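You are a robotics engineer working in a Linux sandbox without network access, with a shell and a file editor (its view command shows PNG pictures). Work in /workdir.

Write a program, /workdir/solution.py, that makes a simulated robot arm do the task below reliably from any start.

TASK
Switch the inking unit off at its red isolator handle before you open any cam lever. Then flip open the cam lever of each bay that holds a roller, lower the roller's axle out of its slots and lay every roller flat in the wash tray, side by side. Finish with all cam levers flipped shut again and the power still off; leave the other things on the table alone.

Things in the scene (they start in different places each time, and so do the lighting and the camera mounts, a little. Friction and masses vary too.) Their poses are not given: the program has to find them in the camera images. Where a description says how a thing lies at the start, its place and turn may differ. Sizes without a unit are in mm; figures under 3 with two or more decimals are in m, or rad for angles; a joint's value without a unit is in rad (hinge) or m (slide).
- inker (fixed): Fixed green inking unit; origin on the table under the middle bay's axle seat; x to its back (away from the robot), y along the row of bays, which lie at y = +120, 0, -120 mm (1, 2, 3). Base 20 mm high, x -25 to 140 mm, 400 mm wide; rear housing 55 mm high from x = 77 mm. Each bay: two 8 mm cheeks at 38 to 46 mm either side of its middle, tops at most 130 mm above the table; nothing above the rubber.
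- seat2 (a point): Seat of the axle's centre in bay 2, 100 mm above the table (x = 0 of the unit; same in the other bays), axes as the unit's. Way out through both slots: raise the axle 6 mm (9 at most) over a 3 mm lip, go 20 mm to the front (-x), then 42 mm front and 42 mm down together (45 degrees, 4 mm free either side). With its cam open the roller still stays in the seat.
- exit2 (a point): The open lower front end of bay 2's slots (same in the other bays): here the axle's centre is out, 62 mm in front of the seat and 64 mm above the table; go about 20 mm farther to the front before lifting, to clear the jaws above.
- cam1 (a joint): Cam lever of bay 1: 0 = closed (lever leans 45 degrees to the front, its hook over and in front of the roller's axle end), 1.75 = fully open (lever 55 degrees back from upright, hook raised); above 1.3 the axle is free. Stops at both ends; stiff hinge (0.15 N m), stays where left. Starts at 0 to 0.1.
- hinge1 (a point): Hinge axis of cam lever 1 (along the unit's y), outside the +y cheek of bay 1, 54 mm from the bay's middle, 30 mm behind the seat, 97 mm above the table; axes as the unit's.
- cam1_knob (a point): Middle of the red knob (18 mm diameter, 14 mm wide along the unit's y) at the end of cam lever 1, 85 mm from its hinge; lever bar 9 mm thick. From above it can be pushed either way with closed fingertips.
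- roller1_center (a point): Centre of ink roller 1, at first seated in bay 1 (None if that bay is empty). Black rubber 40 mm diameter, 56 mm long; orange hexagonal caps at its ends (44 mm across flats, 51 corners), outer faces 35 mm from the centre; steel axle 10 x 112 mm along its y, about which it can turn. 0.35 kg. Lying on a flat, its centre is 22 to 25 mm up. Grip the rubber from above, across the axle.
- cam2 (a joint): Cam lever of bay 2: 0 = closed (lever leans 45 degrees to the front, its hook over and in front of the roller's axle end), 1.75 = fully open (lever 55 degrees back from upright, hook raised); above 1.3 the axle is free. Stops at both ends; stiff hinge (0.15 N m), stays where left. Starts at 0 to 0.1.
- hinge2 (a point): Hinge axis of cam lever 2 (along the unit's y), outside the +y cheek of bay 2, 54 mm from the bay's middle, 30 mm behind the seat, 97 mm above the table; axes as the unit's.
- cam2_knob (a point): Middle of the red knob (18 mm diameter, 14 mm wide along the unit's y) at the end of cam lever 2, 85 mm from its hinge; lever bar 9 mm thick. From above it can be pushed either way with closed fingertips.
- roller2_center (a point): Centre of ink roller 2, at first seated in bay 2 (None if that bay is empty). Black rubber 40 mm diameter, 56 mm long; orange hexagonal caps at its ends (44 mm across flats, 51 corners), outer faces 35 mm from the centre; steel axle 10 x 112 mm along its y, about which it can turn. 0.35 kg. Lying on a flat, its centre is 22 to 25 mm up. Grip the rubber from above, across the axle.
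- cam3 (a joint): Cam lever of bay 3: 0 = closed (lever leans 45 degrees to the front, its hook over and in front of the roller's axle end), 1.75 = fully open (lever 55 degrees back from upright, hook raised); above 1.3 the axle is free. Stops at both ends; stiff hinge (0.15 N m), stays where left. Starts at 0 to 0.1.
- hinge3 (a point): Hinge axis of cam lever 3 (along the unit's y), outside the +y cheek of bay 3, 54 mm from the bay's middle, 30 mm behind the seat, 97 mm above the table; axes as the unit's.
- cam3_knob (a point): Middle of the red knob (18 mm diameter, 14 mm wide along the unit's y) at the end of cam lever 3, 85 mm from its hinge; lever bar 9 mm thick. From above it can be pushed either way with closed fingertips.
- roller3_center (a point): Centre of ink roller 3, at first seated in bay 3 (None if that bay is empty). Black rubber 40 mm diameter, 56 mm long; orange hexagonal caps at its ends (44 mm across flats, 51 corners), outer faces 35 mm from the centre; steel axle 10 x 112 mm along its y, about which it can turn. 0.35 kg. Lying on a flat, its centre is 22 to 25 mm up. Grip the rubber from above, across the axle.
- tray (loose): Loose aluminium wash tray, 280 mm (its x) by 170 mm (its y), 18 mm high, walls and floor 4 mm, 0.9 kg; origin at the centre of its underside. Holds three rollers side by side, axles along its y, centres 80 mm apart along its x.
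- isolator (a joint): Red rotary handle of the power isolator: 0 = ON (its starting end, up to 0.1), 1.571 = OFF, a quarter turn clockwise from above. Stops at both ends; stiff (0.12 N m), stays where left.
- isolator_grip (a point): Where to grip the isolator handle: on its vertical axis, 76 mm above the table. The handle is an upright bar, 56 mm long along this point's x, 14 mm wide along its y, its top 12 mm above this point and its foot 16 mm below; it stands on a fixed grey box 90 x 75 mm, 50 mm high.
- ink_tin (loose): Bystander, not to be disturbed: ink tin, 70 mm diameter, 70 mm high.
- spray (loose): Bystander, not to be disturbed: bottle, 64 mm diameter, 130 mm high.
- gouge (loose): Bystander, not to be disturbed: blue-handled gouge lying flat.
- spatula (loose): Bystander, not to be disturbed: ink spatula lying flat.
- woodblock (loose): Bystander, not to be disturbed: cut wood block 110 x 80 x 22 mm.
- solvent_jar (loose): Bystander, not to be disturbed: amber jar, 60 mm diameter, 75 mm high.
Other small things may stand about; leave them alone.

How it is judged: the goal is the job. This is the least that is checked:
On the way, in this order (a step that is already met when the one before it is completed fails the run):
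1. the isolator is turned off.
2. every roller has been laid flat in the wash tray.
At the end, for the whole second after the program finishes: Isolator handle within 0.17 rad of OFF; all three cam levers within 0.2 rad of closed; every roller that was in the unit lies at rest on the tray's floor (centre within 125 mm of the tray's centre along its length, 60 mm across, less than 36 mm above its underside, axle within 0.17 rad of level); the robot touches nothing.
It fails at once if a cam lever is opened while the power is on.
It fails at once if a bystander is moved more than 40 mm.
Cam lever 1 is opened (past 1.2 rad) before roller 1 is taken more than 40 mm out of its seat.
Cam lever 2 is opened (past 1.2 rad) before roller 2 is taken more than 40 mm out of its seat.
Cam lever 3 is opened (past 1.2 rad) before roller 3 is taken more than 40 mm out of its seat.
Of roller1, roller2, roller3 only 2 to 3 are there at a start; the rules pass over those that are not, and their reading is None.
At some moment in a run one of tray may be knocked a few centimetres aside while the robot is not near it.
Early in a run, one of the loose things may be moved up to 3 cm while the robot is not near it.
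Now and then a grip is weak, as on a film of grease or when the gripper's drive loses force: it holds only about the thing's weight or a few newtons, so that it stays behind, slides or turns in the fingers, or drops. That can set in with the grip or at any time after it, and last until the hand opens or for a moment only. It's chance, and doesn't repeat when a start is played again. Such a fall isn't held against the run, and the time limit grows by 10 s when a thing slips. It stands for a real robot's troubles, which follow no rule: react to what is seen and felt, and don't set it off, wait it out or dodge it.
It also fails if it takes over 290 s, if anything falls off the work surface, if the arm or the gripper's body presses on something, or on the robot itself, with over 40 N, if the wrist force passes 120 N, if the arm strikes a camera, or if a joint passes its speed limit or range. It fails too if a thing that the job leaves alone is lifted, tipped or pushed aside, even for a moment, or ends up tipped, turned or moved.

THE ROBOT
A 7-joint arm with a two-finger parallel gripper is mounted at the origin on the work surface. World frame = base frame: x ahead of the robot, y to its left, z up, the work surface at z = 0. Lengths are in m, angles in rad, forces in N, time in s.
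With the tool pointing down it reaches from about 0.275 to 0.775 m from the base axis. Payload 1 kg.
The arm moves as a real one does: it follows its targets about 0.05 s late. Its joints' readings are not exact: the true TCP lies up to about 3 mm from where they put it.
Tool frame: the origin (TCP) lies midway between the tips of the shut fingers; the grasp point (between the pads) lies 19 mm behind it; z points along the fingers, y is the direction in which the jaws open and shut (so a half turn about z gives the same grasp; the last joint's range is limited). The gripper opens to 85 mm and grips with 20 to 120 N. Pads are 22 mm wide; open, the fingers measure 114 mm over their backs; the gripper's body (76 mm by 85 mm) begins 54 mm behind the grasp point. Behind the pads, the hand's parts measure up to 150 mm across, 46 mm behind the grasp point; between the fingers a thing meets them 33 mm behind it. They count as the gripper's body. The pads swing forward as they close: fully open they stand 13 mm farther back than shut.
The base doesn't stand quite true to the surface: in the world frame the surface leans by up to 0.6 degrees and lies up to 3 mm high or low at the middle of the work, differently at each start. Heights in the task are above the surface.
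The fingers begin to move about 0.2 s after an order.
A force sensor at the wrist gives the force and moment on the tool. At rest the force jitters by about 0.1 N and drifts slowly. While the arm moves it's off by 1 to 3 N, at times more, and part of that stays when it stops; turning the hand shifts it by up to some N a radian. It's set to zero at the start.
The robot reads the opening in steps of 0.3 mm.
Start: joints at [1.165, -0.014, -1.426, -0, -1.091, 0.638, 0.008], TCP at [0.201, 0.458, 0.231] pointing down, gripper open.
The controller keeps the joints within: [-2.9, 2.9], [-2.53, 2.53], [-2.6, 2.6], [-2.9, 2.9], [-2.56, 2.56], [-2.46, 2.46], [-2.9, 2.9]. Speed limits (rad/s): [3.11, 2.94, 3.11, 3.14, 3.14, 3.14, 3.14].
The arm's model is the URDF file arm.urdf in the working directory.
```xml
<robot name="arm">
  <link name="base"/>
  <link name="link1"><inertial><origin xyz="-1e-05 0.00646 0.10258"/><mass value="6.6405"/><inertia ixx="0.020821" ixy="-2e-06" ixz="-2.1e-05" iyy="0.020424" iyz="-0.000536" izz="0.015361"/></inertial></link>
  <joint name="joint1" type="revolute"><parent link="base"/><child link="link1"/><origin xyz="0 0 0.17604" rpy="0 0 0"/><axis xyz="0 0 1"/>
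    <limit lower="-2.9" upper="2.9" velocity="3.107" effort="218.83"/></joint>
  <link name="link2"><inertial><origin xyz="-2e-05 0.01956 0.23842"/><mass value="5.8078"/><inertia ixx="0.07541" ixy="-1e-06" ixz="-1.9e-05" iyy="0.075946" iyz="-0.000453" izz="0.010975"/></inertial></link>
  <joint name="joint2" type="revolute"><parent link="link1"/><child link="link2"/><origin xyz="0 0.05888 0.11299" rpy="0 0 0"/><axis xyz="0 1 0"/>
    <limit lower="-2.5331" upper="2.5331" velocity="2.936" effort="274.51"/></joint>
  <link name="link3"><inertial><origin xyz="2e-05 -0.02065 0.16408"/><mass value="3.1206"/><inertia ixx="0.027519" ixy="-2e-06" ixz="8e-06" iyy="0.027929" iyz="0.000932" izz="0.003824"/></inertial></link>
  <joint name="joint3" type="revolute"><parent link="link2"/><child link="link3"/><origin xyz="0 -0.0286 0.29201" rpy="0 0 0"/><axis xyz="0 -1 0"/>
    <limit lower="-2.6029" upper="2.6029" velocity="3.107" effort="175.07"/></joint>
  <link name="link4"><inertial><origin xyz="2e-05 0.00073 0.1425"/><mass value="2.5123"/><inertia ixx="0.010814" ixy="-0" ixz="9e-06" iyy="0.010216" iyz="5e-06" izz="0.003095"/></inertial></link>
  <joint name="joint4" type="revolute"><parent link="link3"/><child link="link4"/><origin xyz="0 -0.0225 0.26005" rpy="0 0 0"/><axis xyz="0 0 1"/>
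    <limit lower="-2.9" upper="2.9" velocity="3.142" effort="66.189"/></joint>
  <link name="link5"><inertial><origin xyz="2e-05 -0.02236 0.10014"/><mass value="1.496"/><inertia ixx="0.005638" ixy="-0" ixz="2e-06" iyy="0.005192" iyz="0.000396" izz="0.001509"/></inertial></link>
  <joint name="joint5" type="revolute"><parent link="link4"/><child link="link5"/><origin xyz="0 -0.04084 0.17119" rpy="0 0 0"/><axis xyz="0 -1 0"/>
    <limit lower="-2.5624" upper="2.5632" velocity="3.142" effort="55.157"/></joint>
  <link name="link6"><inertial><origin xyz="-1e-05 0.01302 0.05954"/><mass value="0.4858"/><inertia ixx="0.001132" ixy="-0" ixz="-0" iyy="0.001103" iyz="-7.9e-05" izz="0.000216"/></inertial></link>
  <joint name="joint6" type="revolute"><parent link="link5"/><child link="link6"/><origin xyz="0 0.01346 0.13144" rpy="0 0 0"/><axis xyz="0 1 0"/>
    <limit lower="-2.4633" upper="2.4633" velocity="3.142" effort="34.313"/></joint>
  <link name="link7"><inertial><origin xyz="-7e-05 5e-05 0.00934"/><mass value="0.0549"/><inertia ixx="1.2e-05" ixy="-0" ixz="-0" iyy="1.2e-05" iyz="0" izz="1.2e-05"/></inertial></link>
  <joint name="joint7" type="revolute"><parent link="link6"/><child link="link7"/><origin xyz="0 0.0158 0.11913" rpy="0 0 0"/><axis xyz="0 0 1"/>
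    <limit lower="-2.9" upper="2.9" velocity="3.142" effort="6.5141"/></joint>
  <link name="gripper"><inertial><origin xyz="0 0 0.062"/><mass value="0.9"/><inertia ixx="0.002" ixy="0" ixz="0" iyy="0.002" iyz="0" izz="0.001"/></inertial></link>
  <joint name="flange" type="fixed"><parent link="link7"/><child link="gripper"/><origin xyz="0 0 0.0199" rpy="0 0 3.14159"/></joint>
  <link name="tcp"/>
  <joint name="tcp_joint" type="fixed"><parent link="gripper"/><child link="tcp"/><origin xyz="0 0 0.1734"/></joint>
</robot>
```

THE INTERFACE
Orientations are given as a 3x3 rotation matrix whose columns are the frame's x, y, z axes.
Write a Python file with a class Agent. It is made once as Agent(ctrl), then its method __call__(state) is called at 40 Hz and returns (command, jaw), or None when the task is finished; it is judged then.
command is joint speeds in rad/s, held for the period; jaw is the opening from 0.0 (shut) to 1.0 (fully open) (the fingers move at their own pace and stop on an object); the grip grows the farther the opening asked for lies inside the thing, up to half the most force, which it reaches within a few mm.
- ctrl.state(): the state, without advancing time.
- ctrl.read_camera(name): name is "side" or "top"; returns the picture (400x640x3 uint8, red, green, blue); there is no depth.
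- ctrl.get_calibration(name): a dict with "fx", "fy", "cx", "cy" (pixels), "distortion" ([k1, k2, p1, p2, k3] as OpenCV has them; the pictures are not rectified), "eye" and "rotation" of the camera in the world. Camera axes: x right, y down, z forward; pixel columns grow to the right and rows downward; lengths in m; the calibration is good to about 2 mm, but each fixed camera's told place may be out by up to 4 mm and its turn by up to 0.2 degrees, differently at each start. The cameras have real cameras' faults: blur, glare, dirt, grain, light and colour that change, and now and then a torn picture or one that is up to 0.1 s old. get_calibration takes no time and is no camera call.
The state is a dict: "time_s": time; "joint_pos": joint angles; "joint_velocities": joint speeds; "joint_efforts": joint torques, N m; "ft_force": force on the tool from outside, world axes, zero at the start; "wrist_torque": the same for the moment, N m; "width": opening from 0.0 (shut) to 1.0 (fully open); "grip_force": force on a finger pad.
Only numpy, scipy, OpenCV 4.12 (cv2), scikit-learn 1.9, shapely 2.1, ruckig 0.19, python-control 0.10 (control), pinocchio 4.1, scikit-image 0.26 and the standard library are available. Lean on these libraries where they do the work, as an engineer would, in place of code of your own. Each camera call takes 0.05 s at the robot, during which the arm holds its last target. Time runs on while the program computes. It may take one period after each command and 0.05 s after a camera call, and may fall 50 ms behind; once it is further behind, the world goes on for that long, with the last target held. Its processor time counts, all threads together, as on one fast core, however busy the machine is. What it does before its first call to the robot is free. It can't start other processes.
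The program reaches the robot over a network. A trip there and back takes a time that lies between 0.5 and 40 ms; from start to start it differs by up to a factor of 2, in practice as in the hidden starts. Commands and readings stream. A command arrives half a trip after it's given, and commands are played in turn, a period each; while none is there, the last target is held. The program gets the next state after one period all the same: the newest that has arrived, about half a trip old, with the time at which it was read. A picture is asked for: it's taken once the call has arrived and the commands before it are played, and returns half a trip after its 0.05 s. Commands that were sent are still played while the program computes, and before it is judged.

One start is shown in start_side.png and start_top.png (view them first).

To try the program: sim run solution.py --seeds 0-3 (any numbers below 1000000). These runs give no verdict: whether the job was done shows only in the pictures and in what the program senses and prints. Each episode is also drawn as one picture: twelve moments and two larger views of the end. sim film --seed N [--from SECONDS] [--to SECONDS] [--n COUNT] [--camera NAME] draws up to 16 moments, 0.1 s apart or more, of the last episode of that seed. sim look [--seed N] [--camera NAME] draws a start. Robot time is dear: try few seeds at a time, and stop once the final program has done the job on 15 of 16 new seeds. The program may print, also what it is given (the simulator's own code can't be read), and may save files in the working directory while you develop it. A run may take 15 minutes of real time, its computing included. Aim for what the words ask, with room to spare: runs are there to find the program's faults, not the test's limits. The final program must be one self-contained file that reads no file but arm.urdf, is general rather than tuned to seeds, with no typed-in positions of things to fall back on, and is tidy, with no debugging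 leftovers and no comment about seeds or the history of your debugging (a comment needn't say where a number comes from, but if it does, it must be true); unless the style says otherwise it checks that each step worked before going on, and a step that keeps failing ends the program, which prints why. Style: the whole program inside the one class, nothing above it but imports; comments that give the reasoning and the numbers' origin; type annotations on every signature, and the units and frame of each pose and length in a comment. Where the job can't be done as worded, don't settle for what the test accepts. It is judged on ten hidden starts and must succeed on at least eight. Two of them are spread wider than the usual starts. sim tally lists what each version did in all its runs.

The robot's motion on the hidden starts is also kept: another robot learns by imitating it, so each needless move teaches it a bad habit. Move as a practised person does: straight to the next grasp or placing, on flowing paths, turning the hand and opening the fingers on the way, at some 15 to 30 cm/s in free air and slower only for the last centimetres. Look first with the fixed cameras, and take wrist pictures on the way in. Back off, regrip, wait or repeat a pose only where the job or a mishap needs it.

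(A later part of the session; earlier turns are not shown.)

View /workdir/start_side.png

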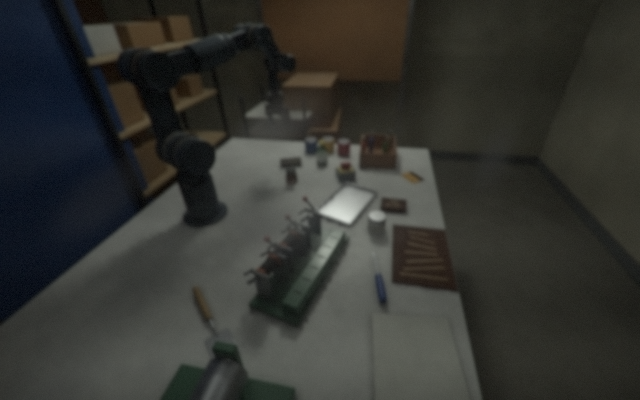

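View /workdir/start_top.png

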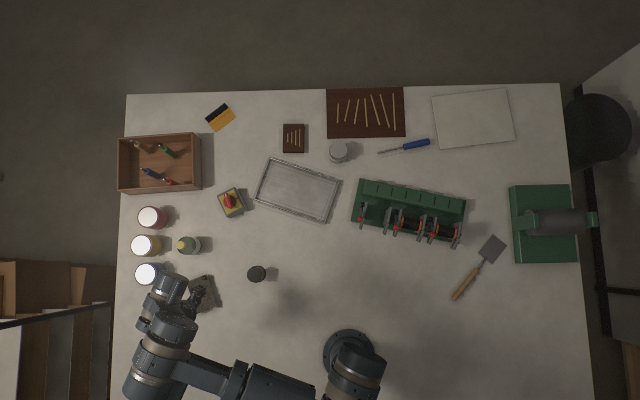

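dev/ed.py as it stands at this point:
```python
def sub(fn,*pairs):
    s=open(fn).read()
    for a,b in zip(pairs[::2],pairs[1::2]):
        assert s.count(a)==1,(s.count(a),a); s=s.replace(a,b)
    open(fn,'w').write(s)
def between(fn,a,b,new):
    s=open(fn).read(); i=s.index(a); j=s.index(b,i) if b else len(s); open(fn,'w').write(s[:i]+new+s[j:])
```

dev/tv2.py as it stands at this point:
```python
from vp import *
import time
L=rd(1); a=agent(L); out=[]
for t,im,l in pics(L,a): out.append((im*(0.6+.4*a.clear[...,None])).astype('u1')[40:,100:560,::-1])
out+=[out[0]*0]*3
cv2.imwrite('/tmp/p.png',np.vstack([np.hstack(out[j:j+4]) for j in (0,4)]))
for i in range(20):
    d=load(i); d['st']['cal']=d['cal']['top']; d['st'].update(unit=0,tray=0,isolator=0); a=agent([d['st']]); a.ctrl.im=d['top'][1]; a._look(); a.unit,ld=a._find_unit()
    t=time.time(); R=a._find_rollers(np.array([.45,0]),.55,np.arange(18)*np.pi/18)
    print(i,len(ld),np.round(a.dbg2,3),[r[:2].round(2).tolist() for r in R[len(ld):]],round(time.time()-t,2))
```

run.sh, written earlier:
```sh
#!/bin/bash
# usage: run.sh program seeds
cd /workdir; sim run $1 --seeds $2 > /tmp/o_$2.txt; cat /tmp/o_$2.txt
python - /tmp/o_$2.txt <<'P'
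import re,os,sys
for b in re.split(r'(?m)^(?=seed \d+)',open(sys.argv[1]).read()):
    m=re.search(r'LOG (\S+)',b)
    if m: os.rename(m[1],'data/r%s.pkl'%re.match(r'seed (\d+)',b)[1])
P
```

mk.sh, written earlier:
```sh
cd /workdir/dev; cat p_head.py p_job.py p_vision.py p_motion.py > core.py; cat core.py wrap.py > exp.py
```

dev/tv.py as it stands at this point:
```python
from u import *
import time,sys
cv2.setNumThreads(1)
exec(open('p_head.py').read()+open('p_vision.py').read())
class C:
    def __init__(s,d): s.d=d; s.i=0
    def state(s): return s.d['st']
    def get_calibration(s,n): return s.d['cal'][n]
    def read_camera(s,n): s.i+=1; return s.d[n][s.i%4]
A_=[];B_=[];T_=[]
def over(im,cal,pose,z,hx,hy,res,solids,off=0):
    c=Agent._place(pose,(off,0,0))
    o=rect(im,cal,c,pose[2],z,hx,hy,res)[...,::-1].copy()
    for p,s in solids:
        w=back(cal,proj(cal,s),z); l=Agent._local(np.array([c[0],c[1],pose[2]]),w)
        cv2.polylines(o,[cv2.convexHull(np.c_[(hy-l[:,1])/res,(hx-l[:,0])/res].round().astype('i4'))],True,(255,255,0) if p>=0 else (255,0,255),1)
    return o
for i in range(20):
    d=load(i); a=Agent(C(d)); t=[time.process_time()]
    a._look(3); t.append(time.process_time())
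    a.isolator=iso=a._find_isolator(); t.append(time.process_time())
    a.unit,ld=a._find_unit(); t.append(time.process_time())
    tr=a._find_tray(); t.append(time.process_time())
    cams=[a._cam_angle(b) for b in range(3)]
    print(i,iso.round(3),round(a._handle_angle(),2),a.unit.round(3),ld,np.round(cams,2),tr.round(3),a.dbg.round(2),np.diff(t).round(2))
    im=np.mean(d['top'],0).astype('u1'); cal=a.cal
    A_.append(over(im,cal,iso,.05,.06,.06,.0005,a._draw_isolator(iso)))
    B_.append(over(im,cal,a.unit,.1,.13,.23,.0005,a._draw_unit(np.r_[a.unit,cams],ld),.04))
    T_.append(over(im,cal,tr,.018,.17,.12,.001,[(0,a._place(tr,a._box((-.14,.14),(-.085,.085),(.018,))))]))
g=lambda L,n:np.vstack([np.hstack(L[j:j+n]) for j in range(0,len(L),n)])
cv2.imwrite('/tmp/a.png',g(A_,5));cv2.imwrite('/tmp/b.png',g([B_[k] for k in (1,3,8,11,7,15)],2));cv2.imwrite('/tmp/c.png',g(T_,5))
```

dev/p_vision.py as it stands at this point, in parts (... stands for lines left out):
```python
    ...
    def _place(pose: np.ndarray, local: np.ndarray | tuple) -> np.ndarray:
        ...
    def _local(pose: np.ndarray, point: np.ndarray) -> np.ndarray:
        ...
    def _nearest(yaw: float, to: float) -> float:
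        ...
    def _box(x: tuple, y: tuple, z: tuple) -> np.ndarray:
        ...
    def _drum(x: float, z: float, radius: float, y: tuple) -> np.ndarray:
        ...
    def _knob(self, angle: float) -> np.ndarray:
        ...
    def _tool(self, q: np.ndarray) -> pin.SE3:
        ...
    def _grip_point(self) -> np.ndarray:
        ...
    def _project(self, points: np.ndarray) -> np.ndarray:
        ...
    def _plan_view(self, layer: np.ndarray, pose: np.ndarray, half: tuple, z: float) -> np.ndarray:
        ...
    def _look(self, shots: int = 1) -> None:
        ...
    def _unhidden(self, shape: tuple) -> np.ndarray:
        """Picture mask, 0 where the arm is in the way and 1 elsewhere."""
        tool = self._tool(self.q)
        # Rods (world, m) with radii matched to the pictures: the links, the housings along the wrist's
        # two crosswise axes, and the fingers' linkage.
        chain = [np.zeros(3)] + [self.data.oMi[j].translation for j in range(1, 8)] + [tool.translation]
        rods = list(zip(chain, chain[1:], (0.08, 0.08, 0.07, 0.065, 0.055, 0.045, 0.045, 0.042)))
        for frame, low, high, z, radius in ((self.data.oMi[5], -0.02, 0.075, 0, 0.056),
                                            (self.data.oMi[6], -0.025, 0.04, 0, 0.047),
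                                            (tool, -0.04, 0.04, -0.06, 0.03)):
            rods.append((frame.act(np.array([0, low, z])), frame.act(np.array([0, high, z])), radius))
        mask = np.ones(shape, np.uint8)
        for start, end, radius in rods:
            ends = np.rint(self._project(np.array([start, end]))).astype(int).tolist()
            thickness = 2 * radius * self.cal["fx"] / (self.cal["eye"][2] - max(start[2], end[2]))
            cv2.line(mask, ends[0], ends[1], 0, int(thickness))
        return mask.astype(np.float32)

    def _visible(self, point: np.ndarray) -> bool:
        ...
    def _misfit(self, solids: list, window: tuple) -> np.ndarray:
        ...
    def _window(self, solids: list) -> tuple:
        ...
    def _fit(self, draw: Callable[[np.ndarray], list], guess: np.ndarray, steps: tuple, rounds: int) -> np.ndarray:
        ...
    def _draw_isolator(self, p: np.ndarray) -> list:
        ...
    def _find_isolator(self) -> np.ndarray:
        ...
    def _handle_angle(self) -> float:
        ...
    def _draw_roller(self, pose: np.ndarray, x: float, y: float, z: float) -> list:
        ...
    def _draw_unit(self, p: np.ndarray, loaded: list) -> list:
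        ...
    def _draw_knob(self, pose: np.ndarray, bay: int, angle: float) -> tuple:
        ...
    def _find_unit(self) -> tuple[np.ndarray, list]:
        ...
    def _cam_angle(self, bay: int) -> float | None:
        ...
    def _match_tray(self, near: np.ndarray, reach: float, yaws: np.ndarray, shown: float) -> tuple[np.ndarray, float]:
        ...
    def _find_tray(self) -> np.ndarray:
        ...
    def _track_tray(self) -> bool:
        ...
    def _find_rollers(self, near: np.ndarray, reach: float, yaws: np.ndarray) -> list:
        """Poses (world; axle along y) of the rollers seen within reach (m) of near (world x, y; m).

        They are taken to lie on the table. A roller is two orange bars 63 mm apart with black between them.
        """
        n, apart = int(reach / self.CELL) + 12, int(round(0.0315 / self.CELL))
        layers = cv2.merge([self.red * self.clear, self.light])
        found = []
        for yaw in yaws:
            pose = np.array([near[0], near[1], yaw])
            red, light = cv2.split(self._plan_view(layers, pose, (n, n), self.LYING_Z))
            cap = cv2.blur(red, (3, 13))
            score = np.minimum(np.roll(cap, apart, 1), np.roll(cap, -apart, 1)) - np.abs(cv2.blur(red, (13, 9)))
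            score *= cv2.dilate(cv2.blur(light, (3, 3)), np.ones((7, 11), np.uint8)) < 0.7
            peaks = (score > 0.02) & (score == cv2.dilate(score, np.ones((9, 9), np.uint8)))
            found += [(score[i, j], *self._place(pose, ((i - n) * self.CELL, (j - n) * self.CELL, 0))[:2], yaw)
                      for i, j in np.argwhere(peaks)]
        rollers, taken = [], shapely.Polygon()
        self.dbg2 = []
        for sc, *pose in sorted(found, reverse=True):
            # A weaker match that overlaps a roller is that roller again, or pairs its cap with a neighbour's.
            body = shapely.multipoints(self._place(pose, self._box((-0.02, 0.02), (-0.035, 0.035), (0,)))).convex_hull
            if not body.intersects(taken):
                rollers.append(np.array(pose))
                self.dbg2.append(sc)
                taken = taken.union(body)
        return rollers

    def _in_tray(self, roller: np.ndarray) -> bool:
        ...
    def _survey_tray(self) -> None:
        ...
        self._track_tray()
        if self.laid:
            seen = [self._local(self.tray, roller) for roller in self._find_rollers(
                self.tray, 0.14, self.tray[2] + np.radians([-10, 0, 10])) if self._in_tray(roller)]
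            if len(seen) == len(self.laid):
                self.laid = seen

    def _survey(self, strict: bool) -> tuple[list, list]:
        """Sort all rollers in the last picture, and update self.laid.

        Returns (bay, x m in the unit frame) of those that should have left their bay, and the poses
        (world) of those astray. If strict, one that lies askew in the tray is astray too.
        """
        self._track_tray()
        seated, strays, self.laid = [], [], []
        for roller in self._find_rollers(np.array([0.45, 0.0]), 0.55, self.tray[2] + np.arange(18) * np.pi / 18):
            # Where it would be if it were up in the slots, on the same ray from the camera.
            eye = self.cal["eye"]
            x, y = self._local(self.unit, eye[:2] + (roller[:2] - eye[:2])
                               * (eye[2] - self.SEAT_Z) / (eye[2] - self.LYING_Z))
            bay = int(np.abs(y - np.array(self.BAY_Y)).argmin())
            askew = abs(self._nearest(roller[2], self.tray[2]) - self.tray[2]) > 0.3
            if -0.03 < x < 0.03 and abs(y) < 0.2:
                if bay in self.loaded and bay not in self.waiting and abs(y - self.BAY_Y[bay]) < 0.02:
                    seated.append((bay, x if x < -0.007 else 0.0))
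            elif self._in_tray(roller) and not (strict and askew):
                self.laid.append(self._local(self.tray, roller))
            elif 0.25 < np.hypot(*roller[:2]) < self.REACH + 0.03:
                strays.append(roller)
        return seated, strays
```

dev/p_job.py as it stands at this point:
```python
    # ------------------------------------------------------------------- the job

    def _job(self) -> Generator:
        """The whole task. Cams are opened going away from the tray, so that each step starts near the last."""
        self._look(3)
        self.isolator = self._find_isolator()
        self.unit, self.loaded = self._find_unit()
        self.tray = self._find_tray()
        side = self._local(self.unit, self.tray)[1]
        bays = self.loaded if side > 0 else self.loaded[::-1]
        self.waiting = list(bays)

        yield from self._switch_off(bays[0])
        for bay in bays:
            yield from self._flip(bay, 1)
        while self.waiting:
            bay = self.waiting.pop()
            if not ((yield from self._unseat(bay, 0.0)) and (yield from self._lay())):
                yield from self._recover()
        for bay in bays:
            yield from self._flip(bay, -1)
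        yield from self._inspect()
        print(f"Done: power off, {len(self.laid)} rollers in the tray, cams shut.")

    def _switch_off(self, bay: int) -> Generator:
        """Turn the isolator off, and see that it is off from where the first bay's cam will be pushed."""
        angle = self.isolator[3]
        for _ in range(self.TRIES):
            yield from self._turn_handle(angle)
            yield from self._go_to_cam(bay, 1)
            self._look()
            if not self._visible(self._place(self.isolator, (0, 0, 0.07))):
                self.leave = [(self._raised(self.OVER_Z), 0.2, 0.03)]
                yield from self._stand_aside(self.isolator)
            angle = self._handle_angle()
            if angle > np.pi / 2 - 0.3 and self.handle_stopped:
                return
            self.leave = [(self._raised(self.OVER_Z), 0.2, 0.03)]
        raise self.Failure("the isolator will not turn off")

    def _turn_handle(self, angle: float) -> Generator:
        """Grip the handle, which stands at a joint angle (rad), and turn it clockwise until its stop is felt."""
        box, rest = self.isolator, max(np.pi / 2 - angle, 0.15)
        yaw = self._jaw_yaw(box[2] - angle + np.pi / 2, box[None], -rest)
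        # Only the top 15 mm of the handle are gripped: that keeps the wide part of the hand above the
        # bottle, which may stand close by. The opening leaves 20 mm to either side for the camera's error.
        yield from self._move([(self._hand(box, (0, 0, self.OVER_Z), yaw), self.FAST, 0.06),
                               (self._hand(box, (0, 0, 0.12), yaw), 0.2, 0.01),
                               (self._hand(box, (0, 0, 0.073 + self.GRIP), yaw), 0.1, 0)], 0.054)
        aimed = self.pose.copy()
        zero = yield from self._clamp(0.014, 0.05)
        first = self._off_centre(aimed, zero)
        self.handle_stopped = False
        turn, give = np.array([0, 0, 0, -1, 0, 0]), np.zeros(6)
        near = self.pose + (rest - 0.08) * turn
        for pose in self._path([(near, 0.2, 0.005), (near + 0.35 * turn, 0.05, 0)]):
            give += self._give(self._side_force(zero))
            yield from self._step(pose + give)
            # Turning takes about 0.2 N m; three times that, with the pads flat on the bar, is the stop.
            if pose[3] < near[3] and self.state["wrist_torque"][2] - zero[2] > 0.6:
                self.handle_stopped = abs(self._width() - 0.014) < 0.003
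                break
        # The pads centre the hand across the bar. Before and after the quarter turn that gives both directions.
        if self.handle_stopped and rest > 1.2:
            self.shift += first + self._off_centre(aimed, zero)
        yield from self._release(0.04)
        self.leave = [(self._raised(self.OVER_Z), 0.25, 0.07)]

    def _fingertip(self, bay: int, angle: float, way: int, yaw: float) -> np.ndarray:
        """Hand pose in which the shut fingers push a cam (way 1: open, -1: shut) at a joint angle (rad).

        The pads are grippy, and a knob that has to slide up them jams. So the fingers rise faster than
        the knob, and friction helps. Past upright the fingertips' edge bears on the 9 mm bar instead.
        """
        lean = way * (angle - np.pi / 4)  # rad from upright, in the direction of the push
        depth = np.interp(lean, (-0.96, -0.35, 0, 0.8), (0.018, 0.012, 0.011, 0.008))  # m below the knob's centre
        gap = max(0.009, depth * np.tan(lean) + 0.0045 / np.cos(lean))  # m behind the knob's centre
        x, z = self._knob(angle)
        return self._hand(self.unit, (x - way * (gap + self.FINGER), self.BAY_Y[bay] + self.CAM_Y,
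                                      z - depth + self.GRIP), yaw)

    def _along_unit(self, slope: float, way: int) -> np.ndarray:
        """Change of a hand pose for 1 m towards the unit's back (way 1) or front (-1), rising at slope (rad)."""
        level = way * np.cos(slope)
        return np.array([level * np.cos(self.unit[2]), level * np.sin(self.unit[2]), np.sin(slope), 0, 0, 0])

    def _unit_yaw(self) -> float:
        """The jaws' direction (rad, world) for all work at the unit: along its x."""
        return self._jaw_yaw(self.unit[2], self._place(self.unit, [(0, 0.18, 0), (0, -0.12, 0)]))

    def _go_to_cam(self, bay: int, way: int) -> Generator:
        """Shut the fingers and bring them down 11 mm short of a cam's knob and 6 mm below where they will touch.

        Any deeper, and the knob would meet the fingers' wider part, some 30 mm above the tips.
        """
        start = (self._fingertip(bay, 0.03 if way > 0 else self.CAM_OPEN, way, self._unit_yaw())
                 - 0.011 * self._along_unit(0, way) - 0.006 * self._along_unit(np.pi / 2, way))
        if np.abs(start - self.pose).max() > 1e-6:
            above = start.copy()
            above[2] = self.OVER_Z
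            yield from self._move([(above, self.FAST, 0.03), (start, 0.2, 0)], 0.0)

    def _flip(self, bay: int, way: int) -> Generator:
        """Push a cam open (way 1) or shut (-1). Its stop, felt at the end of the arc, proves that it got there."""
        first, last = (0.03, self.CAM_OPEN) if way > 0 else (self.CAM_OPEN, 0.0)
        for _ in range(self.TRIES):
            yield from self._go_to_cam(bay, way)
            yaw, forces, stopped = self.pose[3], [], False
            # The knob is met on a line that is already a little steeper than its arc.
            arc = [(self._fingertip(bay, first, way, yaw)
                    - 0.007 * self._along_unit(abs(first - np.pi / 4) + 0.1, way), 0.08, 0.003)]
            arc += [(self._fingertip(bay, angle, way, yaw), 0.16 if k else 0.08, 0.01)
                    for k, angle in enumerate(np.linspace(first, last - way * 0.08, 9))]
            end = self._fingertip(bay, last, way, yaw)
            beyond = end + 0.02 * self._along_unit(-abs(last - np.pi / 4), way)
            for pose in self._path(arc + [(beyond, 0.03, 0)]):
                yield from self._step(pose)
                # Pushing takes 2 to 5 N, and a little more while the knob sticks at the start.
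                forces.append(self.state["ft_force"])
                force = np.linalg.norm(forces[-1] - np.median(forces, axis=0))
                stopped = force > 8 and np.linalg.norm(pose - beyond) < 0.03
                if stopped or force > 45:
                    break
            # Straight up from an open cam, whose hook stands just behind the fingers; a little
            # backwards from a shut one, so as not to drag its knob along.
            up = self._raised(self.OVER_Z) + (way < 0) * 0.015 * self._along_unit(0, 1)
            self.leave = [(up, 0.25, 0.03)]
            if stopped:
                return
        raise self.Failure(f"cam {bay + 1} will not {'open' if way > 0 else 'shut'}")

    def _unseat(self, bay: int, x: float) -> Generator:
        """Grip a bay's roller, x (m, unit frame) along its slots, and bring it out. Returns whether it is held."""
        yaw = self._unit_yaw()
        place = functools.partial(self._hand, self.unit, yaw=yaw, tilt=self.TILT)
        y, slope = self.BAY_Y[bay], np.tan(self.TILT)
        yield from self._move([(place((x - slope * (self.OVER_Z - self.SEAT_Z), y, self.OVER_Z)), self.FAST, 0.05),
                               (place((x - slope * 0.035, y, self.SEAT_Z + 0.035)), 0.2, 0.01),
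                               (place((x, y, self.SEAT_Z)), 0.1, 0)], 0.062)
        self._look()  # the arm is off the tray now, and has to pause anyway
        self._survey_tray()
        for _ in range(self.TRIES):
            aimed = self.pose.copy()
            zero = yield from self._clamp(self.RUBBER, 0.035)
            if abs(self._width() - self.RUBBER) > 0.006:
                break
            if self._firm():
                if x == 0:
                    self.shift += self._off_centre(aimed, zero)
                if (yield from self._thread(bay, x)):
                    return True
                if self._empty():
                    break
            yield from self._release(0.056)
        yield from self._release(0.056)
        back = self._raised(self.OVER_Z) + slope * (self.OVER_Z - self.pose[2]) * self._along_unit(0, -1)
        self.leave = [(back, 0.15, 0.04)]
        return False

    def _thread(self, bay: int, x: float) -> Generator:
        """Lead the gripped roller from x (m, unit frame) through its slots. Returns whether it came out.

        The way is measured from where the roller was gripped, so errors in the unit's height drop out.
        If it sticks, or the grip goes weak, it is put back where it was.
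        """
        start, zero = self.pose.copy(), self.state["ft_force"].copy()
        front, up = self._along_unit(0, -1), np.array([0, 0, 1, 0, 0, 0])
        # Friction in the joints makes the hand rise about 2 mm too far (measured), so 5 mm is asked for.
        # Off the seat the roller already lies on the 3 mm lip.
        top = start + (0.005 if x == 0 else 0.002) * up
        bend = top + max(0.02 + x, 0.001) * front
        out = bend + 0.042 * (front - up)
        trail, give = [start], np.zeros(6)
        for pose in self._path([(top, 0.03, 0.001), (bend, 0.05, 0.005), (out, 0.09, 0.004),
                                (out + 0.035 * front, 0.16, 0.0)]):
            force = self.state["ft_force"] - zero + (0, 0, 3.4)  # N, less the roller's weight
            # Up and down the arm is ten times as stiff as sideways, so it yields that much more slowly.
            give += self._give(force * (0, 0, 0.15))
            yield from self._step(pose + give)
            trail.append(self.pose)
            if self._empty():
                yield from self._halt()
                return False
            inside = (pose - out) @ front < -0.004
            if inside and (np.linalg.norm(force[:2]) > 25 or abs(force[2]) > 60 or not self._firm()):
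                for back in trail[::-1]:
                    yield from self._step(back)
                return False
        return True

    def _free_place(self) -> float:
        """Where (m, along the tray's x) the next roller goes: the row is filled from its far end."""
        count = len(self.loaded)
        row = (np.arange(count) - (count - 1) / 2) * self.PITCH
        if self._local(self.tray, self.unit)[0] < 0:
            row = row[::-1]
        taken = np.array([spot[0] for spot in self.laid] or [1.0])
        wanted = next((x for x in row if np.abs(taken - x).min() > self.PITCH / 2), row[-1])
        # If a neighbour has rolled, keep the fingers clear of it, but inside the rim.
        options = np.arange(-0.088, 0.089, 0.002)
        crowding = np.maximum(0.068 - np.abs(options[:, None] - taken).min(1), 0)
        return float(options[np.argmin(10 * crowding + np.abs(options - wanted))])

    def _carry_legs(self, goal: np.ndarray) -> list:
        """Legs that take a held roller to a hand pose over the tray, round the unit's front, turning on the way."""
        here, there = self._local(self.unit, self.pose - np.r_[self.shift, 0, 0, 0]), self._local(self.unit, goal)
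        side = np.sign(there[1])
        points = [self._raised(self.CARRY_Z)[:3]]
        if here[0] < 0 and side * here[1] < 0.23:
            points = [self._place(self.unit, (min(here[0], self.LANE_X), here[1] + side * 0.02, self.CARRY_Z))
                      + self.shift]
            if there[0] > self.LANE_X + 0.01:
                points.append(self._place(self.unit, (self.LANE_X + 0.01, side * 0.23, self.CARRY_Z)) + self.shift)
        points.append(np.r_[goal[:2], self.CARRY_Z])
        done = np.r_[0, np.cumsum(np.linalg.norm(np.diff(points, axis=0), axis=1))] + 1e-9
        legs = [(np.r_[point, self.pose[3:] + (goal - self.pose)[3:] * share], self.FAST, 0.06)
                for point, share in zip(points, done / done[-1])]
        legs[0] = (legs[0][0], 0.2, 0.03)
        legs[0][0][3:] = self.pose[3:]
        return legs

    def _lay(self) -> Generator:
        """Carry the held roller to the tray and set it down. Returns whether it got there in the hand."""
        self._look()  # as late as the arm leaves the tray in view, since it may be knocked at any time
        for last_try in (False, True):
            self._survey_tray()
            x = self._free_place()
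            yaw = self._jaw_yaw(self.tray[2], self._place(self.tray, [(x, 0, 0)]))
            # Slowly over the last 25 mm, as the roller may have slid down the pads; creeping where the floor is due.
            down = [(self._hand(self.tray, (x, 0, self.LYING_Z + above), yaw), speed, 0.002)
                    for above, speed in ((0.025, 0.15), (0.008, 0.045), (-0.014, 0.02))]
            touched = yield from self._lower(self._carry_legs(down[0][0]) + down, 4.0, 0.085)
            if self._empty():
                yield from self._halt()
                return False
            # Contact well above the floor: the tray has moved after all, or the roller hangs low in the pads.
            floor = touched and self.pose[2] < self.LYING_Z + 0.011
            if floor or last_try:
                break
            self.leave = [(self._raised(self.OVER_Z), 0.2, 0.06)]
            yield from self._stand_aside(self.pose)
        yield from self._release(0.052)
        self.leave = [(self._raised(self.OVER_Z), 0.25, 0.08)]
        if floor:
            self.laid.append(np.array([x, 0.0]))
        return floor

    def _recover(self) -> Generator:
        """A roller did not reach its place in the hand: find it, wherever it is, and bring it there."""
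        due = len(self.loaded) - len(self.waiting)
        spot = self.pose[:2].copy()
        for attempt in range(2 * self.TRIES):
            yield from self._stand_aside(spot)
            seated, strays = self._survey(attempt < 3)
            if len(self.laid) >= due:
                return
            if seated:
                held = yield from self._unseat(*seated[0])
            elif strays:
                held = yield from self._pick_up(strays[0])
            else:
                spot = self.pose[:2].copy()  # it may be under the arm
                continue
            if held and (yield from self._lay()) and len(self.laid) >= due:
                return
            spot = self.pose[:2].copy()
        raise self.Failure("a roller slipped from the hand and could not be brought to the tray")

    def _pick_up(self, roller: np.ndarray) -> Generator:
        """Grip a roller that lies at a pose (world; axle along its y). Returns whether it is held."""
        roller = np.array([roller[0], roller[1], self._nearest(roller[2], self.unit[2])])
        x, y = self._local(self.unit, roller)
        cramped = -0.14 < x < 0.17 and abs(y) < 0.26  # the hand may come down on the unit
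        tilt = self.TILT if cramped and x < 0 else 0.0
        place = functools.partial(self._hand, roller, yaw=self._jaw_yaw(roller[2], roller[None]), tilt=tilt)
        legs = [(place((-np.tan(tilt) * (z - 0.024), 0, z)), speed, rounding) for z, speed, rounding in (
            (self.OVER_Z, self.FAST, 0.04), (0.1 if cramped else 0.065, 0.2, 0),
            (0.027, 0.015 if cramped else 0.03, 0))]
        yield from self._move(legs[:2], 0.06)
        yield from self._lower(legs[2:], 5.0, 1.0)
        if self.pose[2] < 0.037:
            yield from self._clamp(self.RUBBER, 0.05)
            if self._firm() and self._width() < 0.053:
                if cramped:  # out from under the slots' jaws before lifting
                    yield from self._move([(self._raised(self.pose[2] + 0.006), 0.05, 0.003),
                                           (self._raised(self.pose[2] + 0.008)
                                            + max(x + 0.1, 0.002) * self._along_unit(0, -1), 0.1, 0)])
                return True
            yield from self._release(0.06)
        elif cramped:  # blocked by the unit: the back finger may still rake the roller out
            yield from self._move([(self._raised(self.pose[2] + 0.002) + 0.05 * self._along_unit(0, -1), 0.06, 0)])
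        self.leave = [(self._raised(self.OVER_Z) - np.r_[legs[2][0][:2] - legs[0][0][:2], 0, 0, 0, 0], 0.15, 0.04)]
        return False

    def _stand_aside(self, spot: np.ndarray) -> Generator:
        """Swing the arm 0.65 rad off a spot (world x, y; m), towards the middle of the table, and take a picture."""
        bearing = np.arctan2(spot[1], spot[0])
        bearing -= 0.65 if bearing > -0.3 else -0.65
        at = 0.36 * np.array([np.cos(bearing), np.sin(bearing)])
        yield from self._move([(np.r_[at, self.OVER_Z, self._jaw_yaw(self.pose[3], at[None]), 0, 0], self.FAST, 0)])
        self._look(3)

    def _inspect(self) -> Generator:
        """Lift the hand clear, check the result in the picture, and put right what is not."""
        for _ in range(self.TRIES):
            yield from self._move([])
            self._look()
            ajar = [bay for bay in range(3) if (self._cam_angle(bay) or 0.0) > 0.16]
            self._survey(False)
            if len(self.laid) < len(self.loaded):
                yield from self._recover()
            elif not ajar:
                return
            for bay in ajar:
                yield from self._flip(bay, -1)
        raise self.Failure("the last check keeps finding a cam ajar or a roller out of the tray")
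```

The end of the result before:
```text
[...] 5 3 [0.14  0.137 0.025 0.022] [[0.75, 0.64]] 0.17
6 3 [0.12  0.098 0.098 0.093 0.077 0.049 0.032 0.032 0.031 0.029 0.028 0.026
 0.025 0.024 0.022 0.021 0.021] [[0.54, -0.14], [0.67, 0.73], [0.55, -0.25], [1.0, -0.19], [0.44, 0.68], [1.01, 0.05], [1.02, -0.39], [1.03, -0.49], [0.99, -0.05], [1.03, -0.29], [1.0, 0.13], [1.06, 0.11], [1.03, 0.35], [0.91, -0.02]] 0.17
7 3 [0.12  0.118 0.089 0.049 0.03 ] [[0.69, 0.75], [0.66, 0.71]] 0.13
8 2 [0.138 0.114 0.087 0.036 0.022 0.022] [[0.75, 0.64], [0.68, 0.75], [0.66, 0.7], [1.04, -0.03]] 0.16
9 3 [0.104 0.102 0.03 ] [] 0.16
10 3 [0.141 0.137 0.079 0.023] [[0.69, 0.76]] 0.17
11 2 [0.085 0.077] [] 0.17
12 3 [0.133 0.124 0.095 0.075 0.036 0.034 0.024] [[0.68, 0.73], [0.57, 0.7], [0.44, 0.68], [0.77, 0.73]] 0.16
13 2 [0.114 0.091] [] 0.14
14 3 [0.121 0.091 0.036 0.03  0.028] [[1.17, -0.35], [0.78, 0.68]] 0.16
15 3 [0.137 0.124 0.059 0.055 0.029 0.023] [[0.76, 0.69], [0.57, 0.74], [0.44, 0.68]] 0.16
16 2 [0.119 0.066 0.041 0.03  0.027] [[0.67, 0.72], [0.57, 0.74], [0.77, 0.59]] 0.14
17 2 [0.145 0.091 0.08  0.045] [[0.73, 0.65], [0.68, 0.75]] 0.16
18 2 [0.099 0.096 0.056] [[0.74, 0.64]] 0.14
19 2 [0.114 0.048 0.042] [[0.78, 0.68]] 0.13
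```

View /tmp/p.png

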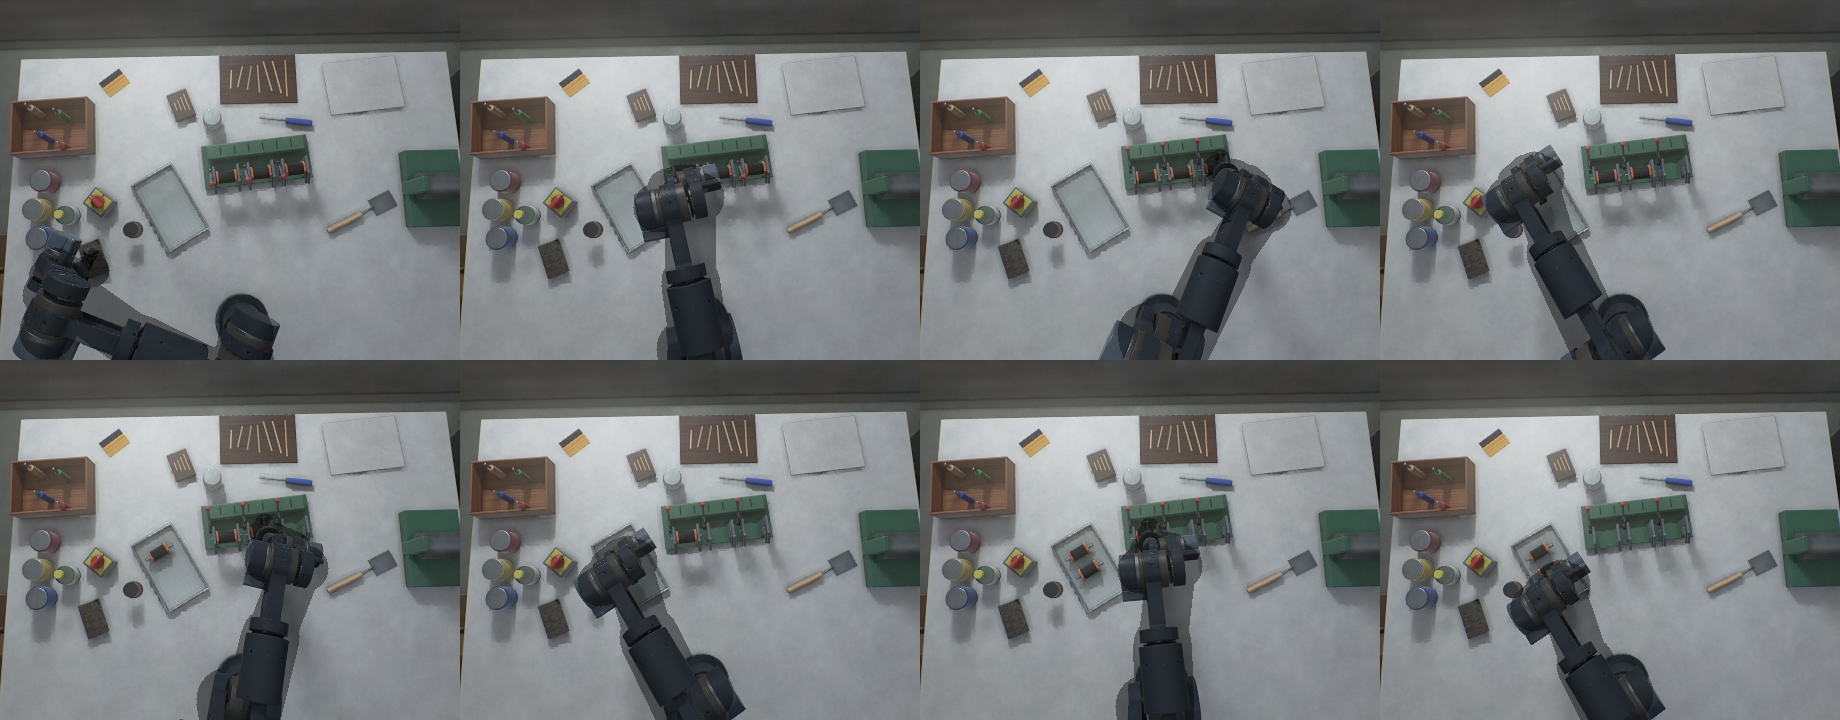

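```bash
cd /workdir/dev; python - <<'E'
from ed import *
sub('p_vision.py',"-0.02, 0.075, 0, 0.056","-0.02, 0.09, 0, 0.056","(score > 0.02)","(score > 0.035)")
between('p_vision.py',"    def _survey(self",None,'''    def _roller_in_bay(self, bay: int) -> float | None:
        """x (m, unit frame) of the roller in a bay's slots in the last picture, by its caps; None if there is none."""
        middle = np.append(self._place(self.unit, (0, self.BAY_Y[bay], 0))[:2], self.unit[2])
        red = self._plan_view(self.red * self.clear, middle, (18, 12), self.SEAT_Z)
        # Rows 8 to 20 are x = -30 to +6 mm; the outer four columns hold the caps, 28 to 35 mm out.
        caps = cv2.blur(red, (1, 15))[8:21]
        score = np.minimum(caps[:, :4].max(1), caps[:, -4:].max(1))
        x = (score.argmax() - 10) * self.CELL
        return None if score.max() < 0.035 else x if x < -0.008 else 0.0

    def _survey(self, strict: bool) -> list:
        """Update self.laid from the last picture, and return the poses (world) of rollers astray on the table.

        If strict, one that lies askew in the tray is astray too.
        """
        self._track_tray()
        strays, self.laid = [], []
        for roller in self._find_rollers(np.array([0.45, 0.0]), 0.55, self.tray[2] + np.arange(18) * np.pi / 18):
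            # Where it would be if it were up in the slots, on the same ray from the camera.
            eye = self.cal["eye"]
            x, y = self._local(self.unit, eye[:2] + (roller[:2] - eye[:2])
                               * (eye[2] - self.SEAT_Z) / (eye[2] - self.LYING_Z))
            askew = abs(self._nearest(roller[2], self.tray[2]) - self.tray[2]) > 0.3
            if self._in_tray(roller) and not (strict and askew):
                self.laid.append(self._local(self.tray, roller))
            elif not (abs(x) < 0.035 and abs(y) < 0.2) and 0.24 < np.hypot(*roller[:2]) < self.REACH:
                strays.append(roller)
        return strays
''')
sub('p_job.py',"            seated, strays = self._survey(attempt < 3)\n","""            strays = self._survey(attempt < 3)
            seated = [(bay, x) for bay in self.loaded
                      if bay not in self.waiting and (x := self._roller_in_bay(bay)) is not None]
""")
between('p_job.py',"        points = [self._raised(self.CARRY_Z)[:3]]","        done = np.r_",'''        # Only a roller that was dropped beside or behind the unit has to go over it.
        z = self.OVER_Z + 0.02 if here[0] >= 0 and side * here[1] < 0.23 else self.CARRY_Z
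        points = [self._raised(z)[:3]]
        if here[0] < 0 and side * here[1] < 0.23:
            points = [self._place(self.unit, (min(here[0], self.LANE_X), here[1] + side * 0.02, z)) + self.shift]
            if there[0] > self.LANE_X + 0.01:
                points.append(self._place(self.unit, (self.LANE_X + 0.01, side * 0.23, z)) + self.shift)
        points.append(np.r_[goal[:2], z])
''')
E
sh mk.sh; cat >> tv2.py <<'E'
    print('   ',ld,[a._roller_in_bay(b) for b in range(3)])
E
python tv2.py | grep '^    '; ./run.sh dev/exp.py 2-4
```

```text
    [1, 2] [None, 0.0, 0.0]
    [0, 1, 2] [0.0, 0.0, 0.0]
    [0, 1] [0.0, 0.0, None]
    [0, 1, 2] [0.0, 0.0, 0.0]
    [1, 2] [None, 0.0, 0.0]
    [0, 1, 2] [0.0, 0.0, 0.0]
    [0, 1, 2] [0.0, 0.0, 0.0]
    [0, 1, 2] [0.0, 0.0, 0.0]
    [0, 1] [0.0, 0.0, None]
    [0, 1, 2] [0.0, 0.0, 0.0]
    [0, 1, 2] [0.0, 0.0, 0.0]
    [0, 2] [0.0, None, 0.0]
    [0, 1, 2] [0.0, 0.0, 0.0]
    [0, 1] [0.0, 0.0, None]
    [0, 1, 2] [0.0, 0.0, 0.0]
    [0, 1, 2] [0.0, 0.0, 0.0]
    [0, 1] [0.0, 0.0, None]
    [1, 2] [None, 0.0, 0.0]
    [0, 2] [0.0, None, 0.0]
    [0, 1] [0.0, 0.0, None]
seed 2: ran (35.2 s, 0.15 s of it while the program computed)
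  peaks (forces smoothed over 0.04 s; joint_speed as a share of its limit): {'wrist_N': 21.05, 'joint_speed': 0.41}
  printed:
    LOG /workdir/data/r_10066685.pkl
    5.1 iso [-0.0076 -0.0028  0.    ] True unit [ 0.5078 -0.1877 -0.0644] [0, 1] tray [0.5294 0.1972 3.0805]
    9.0 flip 0 1 [ 0.0056 -0.0004 -0.0067]
    11.9 flip 1 1 [ 0.006  -0.0004 -0.0074]
    13.5 track False 0.6225 0.5845 [0. 0. 0.]
    15.9 thread True Fxy 1.8 Fz -3.4 0.0
    15.9 unseat 1 0.0 True [ 0.0006 -0.    ]
    15.9 track False 0.6257 0.5838 [0. 0. 0.]
    19.0 lay True 0.0312
    21.4 track False 0.6274 0.5872 [0. 0. 0.]
    23.8 thread True Fxy 1.8 Fz -3.2 0.0
    23.8 unseat 0 0.0 True [-0.  0.]
    23.8 track False 0.6334 0.5857 [0. 0. 0.]
    26.6 lay True 0.0304
    30.2 flip 0 -1 [-0.0082  0.0005 -0.008 ]
    33.3 flip 1 -1 [-0.0082  0.0005 -0.008 ]
    33.9 track False 0.6273 0.5881 [0. 0. 0.]
    33.9 survey [] [[-0.032, -0.002], [0.043, -0.002]] [0.13  0.105 0.082] cams [-0.0, None, None] handle 1.6
    Done: power off, 2 rollers in the tray, cams shut.
seed 3: ran (52.18 s, 0.13 s of it while the program computed)
  peaks (forces smoothed over 0.04 s; joint_speed as a share of its limit): {'wrist_N': 36.59, 'joint_speed': 0.47}
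  printed:
    LOG /workdir/data/r_8970813.pkl
    5.0 iso [-0.0019  0.0019  0.    ] True unit [ 0.4976 -0.1955  0.2835] [0, 1, 2] tray [0.5537 0.2415 0.2705]
    9.0 flip 0 1 [ 0.0062  0.0018 -0.008 ]
    12.0 flip 1 1 [ 0.0062  0.0018 -0.008 ]
    14.9 flip 2 1 [ 0.0062  0.0018 -0.008 ]
    16.5 track False 0.5998 0.551 [0. 0. 0.]
    18.9 thread True Fxy 3.4 Fz -15.7 0.0
    18.9 unseat 2 0.0 True [0.0006 0.0002]
    18.9 track False 0.5994 0.5549 [0. 0. 0.]
    23.0 lay True 0.0353
    26.2 track False 0.6043 0.5591 [0. 0. 0.]
    28.6 thread True Fxy 2.6 Fz -11.9 0.0
    28.6 unseat 1 0.0 True [0.0003 0.0001]
    28.6 track False 0.606 0.5572 [0. 0. 0.]
    32.2 lay True 0.0302
    34.9 track False 0.6047 0.5571 [0. 0. 0.]
    37.3 thread True Fxy 2.4 Fz -10.1 0.0
    37.3 unseat 0 0.0 True [0. 0.]
    37.3 track False 0.6009 0.5559 [0. 0. 0.]
    40.4 lay True 0.0292
    44.1 flip 0 -1 [-0.0089 -0.0026 -0.009 ]
    47.2 flip 1 -1 [-0.0089 -0.0026 -0.009 ]
    50.3 flip 2 -1 [-0.0084 -0.0024 -0.0085]
    50.8 track False 0.5374 0.5592 [-0.0058 -0.0016  0.    ]
    50.8 survey [] [[-0.011, 0.005], [-0.086, 0.005], [0.067, 0.005]] [0.089 0.081 0.077 0.043] cams [0.02, -0.0, None] handle 1.6
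    Done: power off, 3 rollers in the tray, cams shut.
seed 4: ran (41.09 s, 0.2 s of it while the program computed)
  peaks (forces smoothed over 0.04 s; joint_speed as a share of its limit): {'wrist_N': 20.01, 'joint_speed': 0.56}
  printed:
    LOG /workdir/data/r_8258244.pkl
    5.3 iso [ 0.0003 -0.0004  0.    ] True unit [ 0.4656 -0.3055 -0.0758] [1, 2] tray [0.6285 0.3274 0.8465]
    9.9 flip 1 1 [ 0.0017 -0.0001 -0.0001]
    12.5 flip 2 1 [ 0.0012 -0.0001  0.0008]
    14.1 track True 0.3412 0.4927 [ 0.0183 -0.0107  0.0524]
    16.5 thread True Fxy 3.0 Fz -14.0 1.8
    16.5 unseat 2 0.0 True [ 0.0016 -0.0001]
    16.5 track False 0.5286 0.4909 [-0.0082 -0.0048 -0.0524]
    21.4 lay True 0.0267
    25.3 track False 0.5259 0.4968 [-0.0082 -0.0048 -0.0524]
    27.6 thread True Fxy 3.4 Fz -11.1 0.0
    27.6 unseat 1 0.0 True [ 0.0003 -0.    ]
    27.6 track False 0.523 0.4936 [-0.0082 -0.0048 -0.0524]
    31.9 lay True 0.0265
    36.4 flip 1 -1 [-0.0045  0.0003 -0.0042]
    39.2 flip 2 -1 [-0.003   0.0002 -0.0026]
    39.7 track False 0.5319 0.4932 [-0.0082 -0.0048 -0.0524]
    39.7 survey [] [[-0.04, 0.002], [0.035, 0.002]] [0.076 0.074 0.065] cams [0.05, -0.03, None] handle 1.6
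    Done: power off, 2 rollers in the tray, cams shut.
seed 2 drawn, picture: /workdir/pics/film_26_2.png
seed 3 drawn, picture: /workdir/pics/film_26_3.png
seed 4 drawn, picture: /workdir/pics/film_26_4.png
3 run
```

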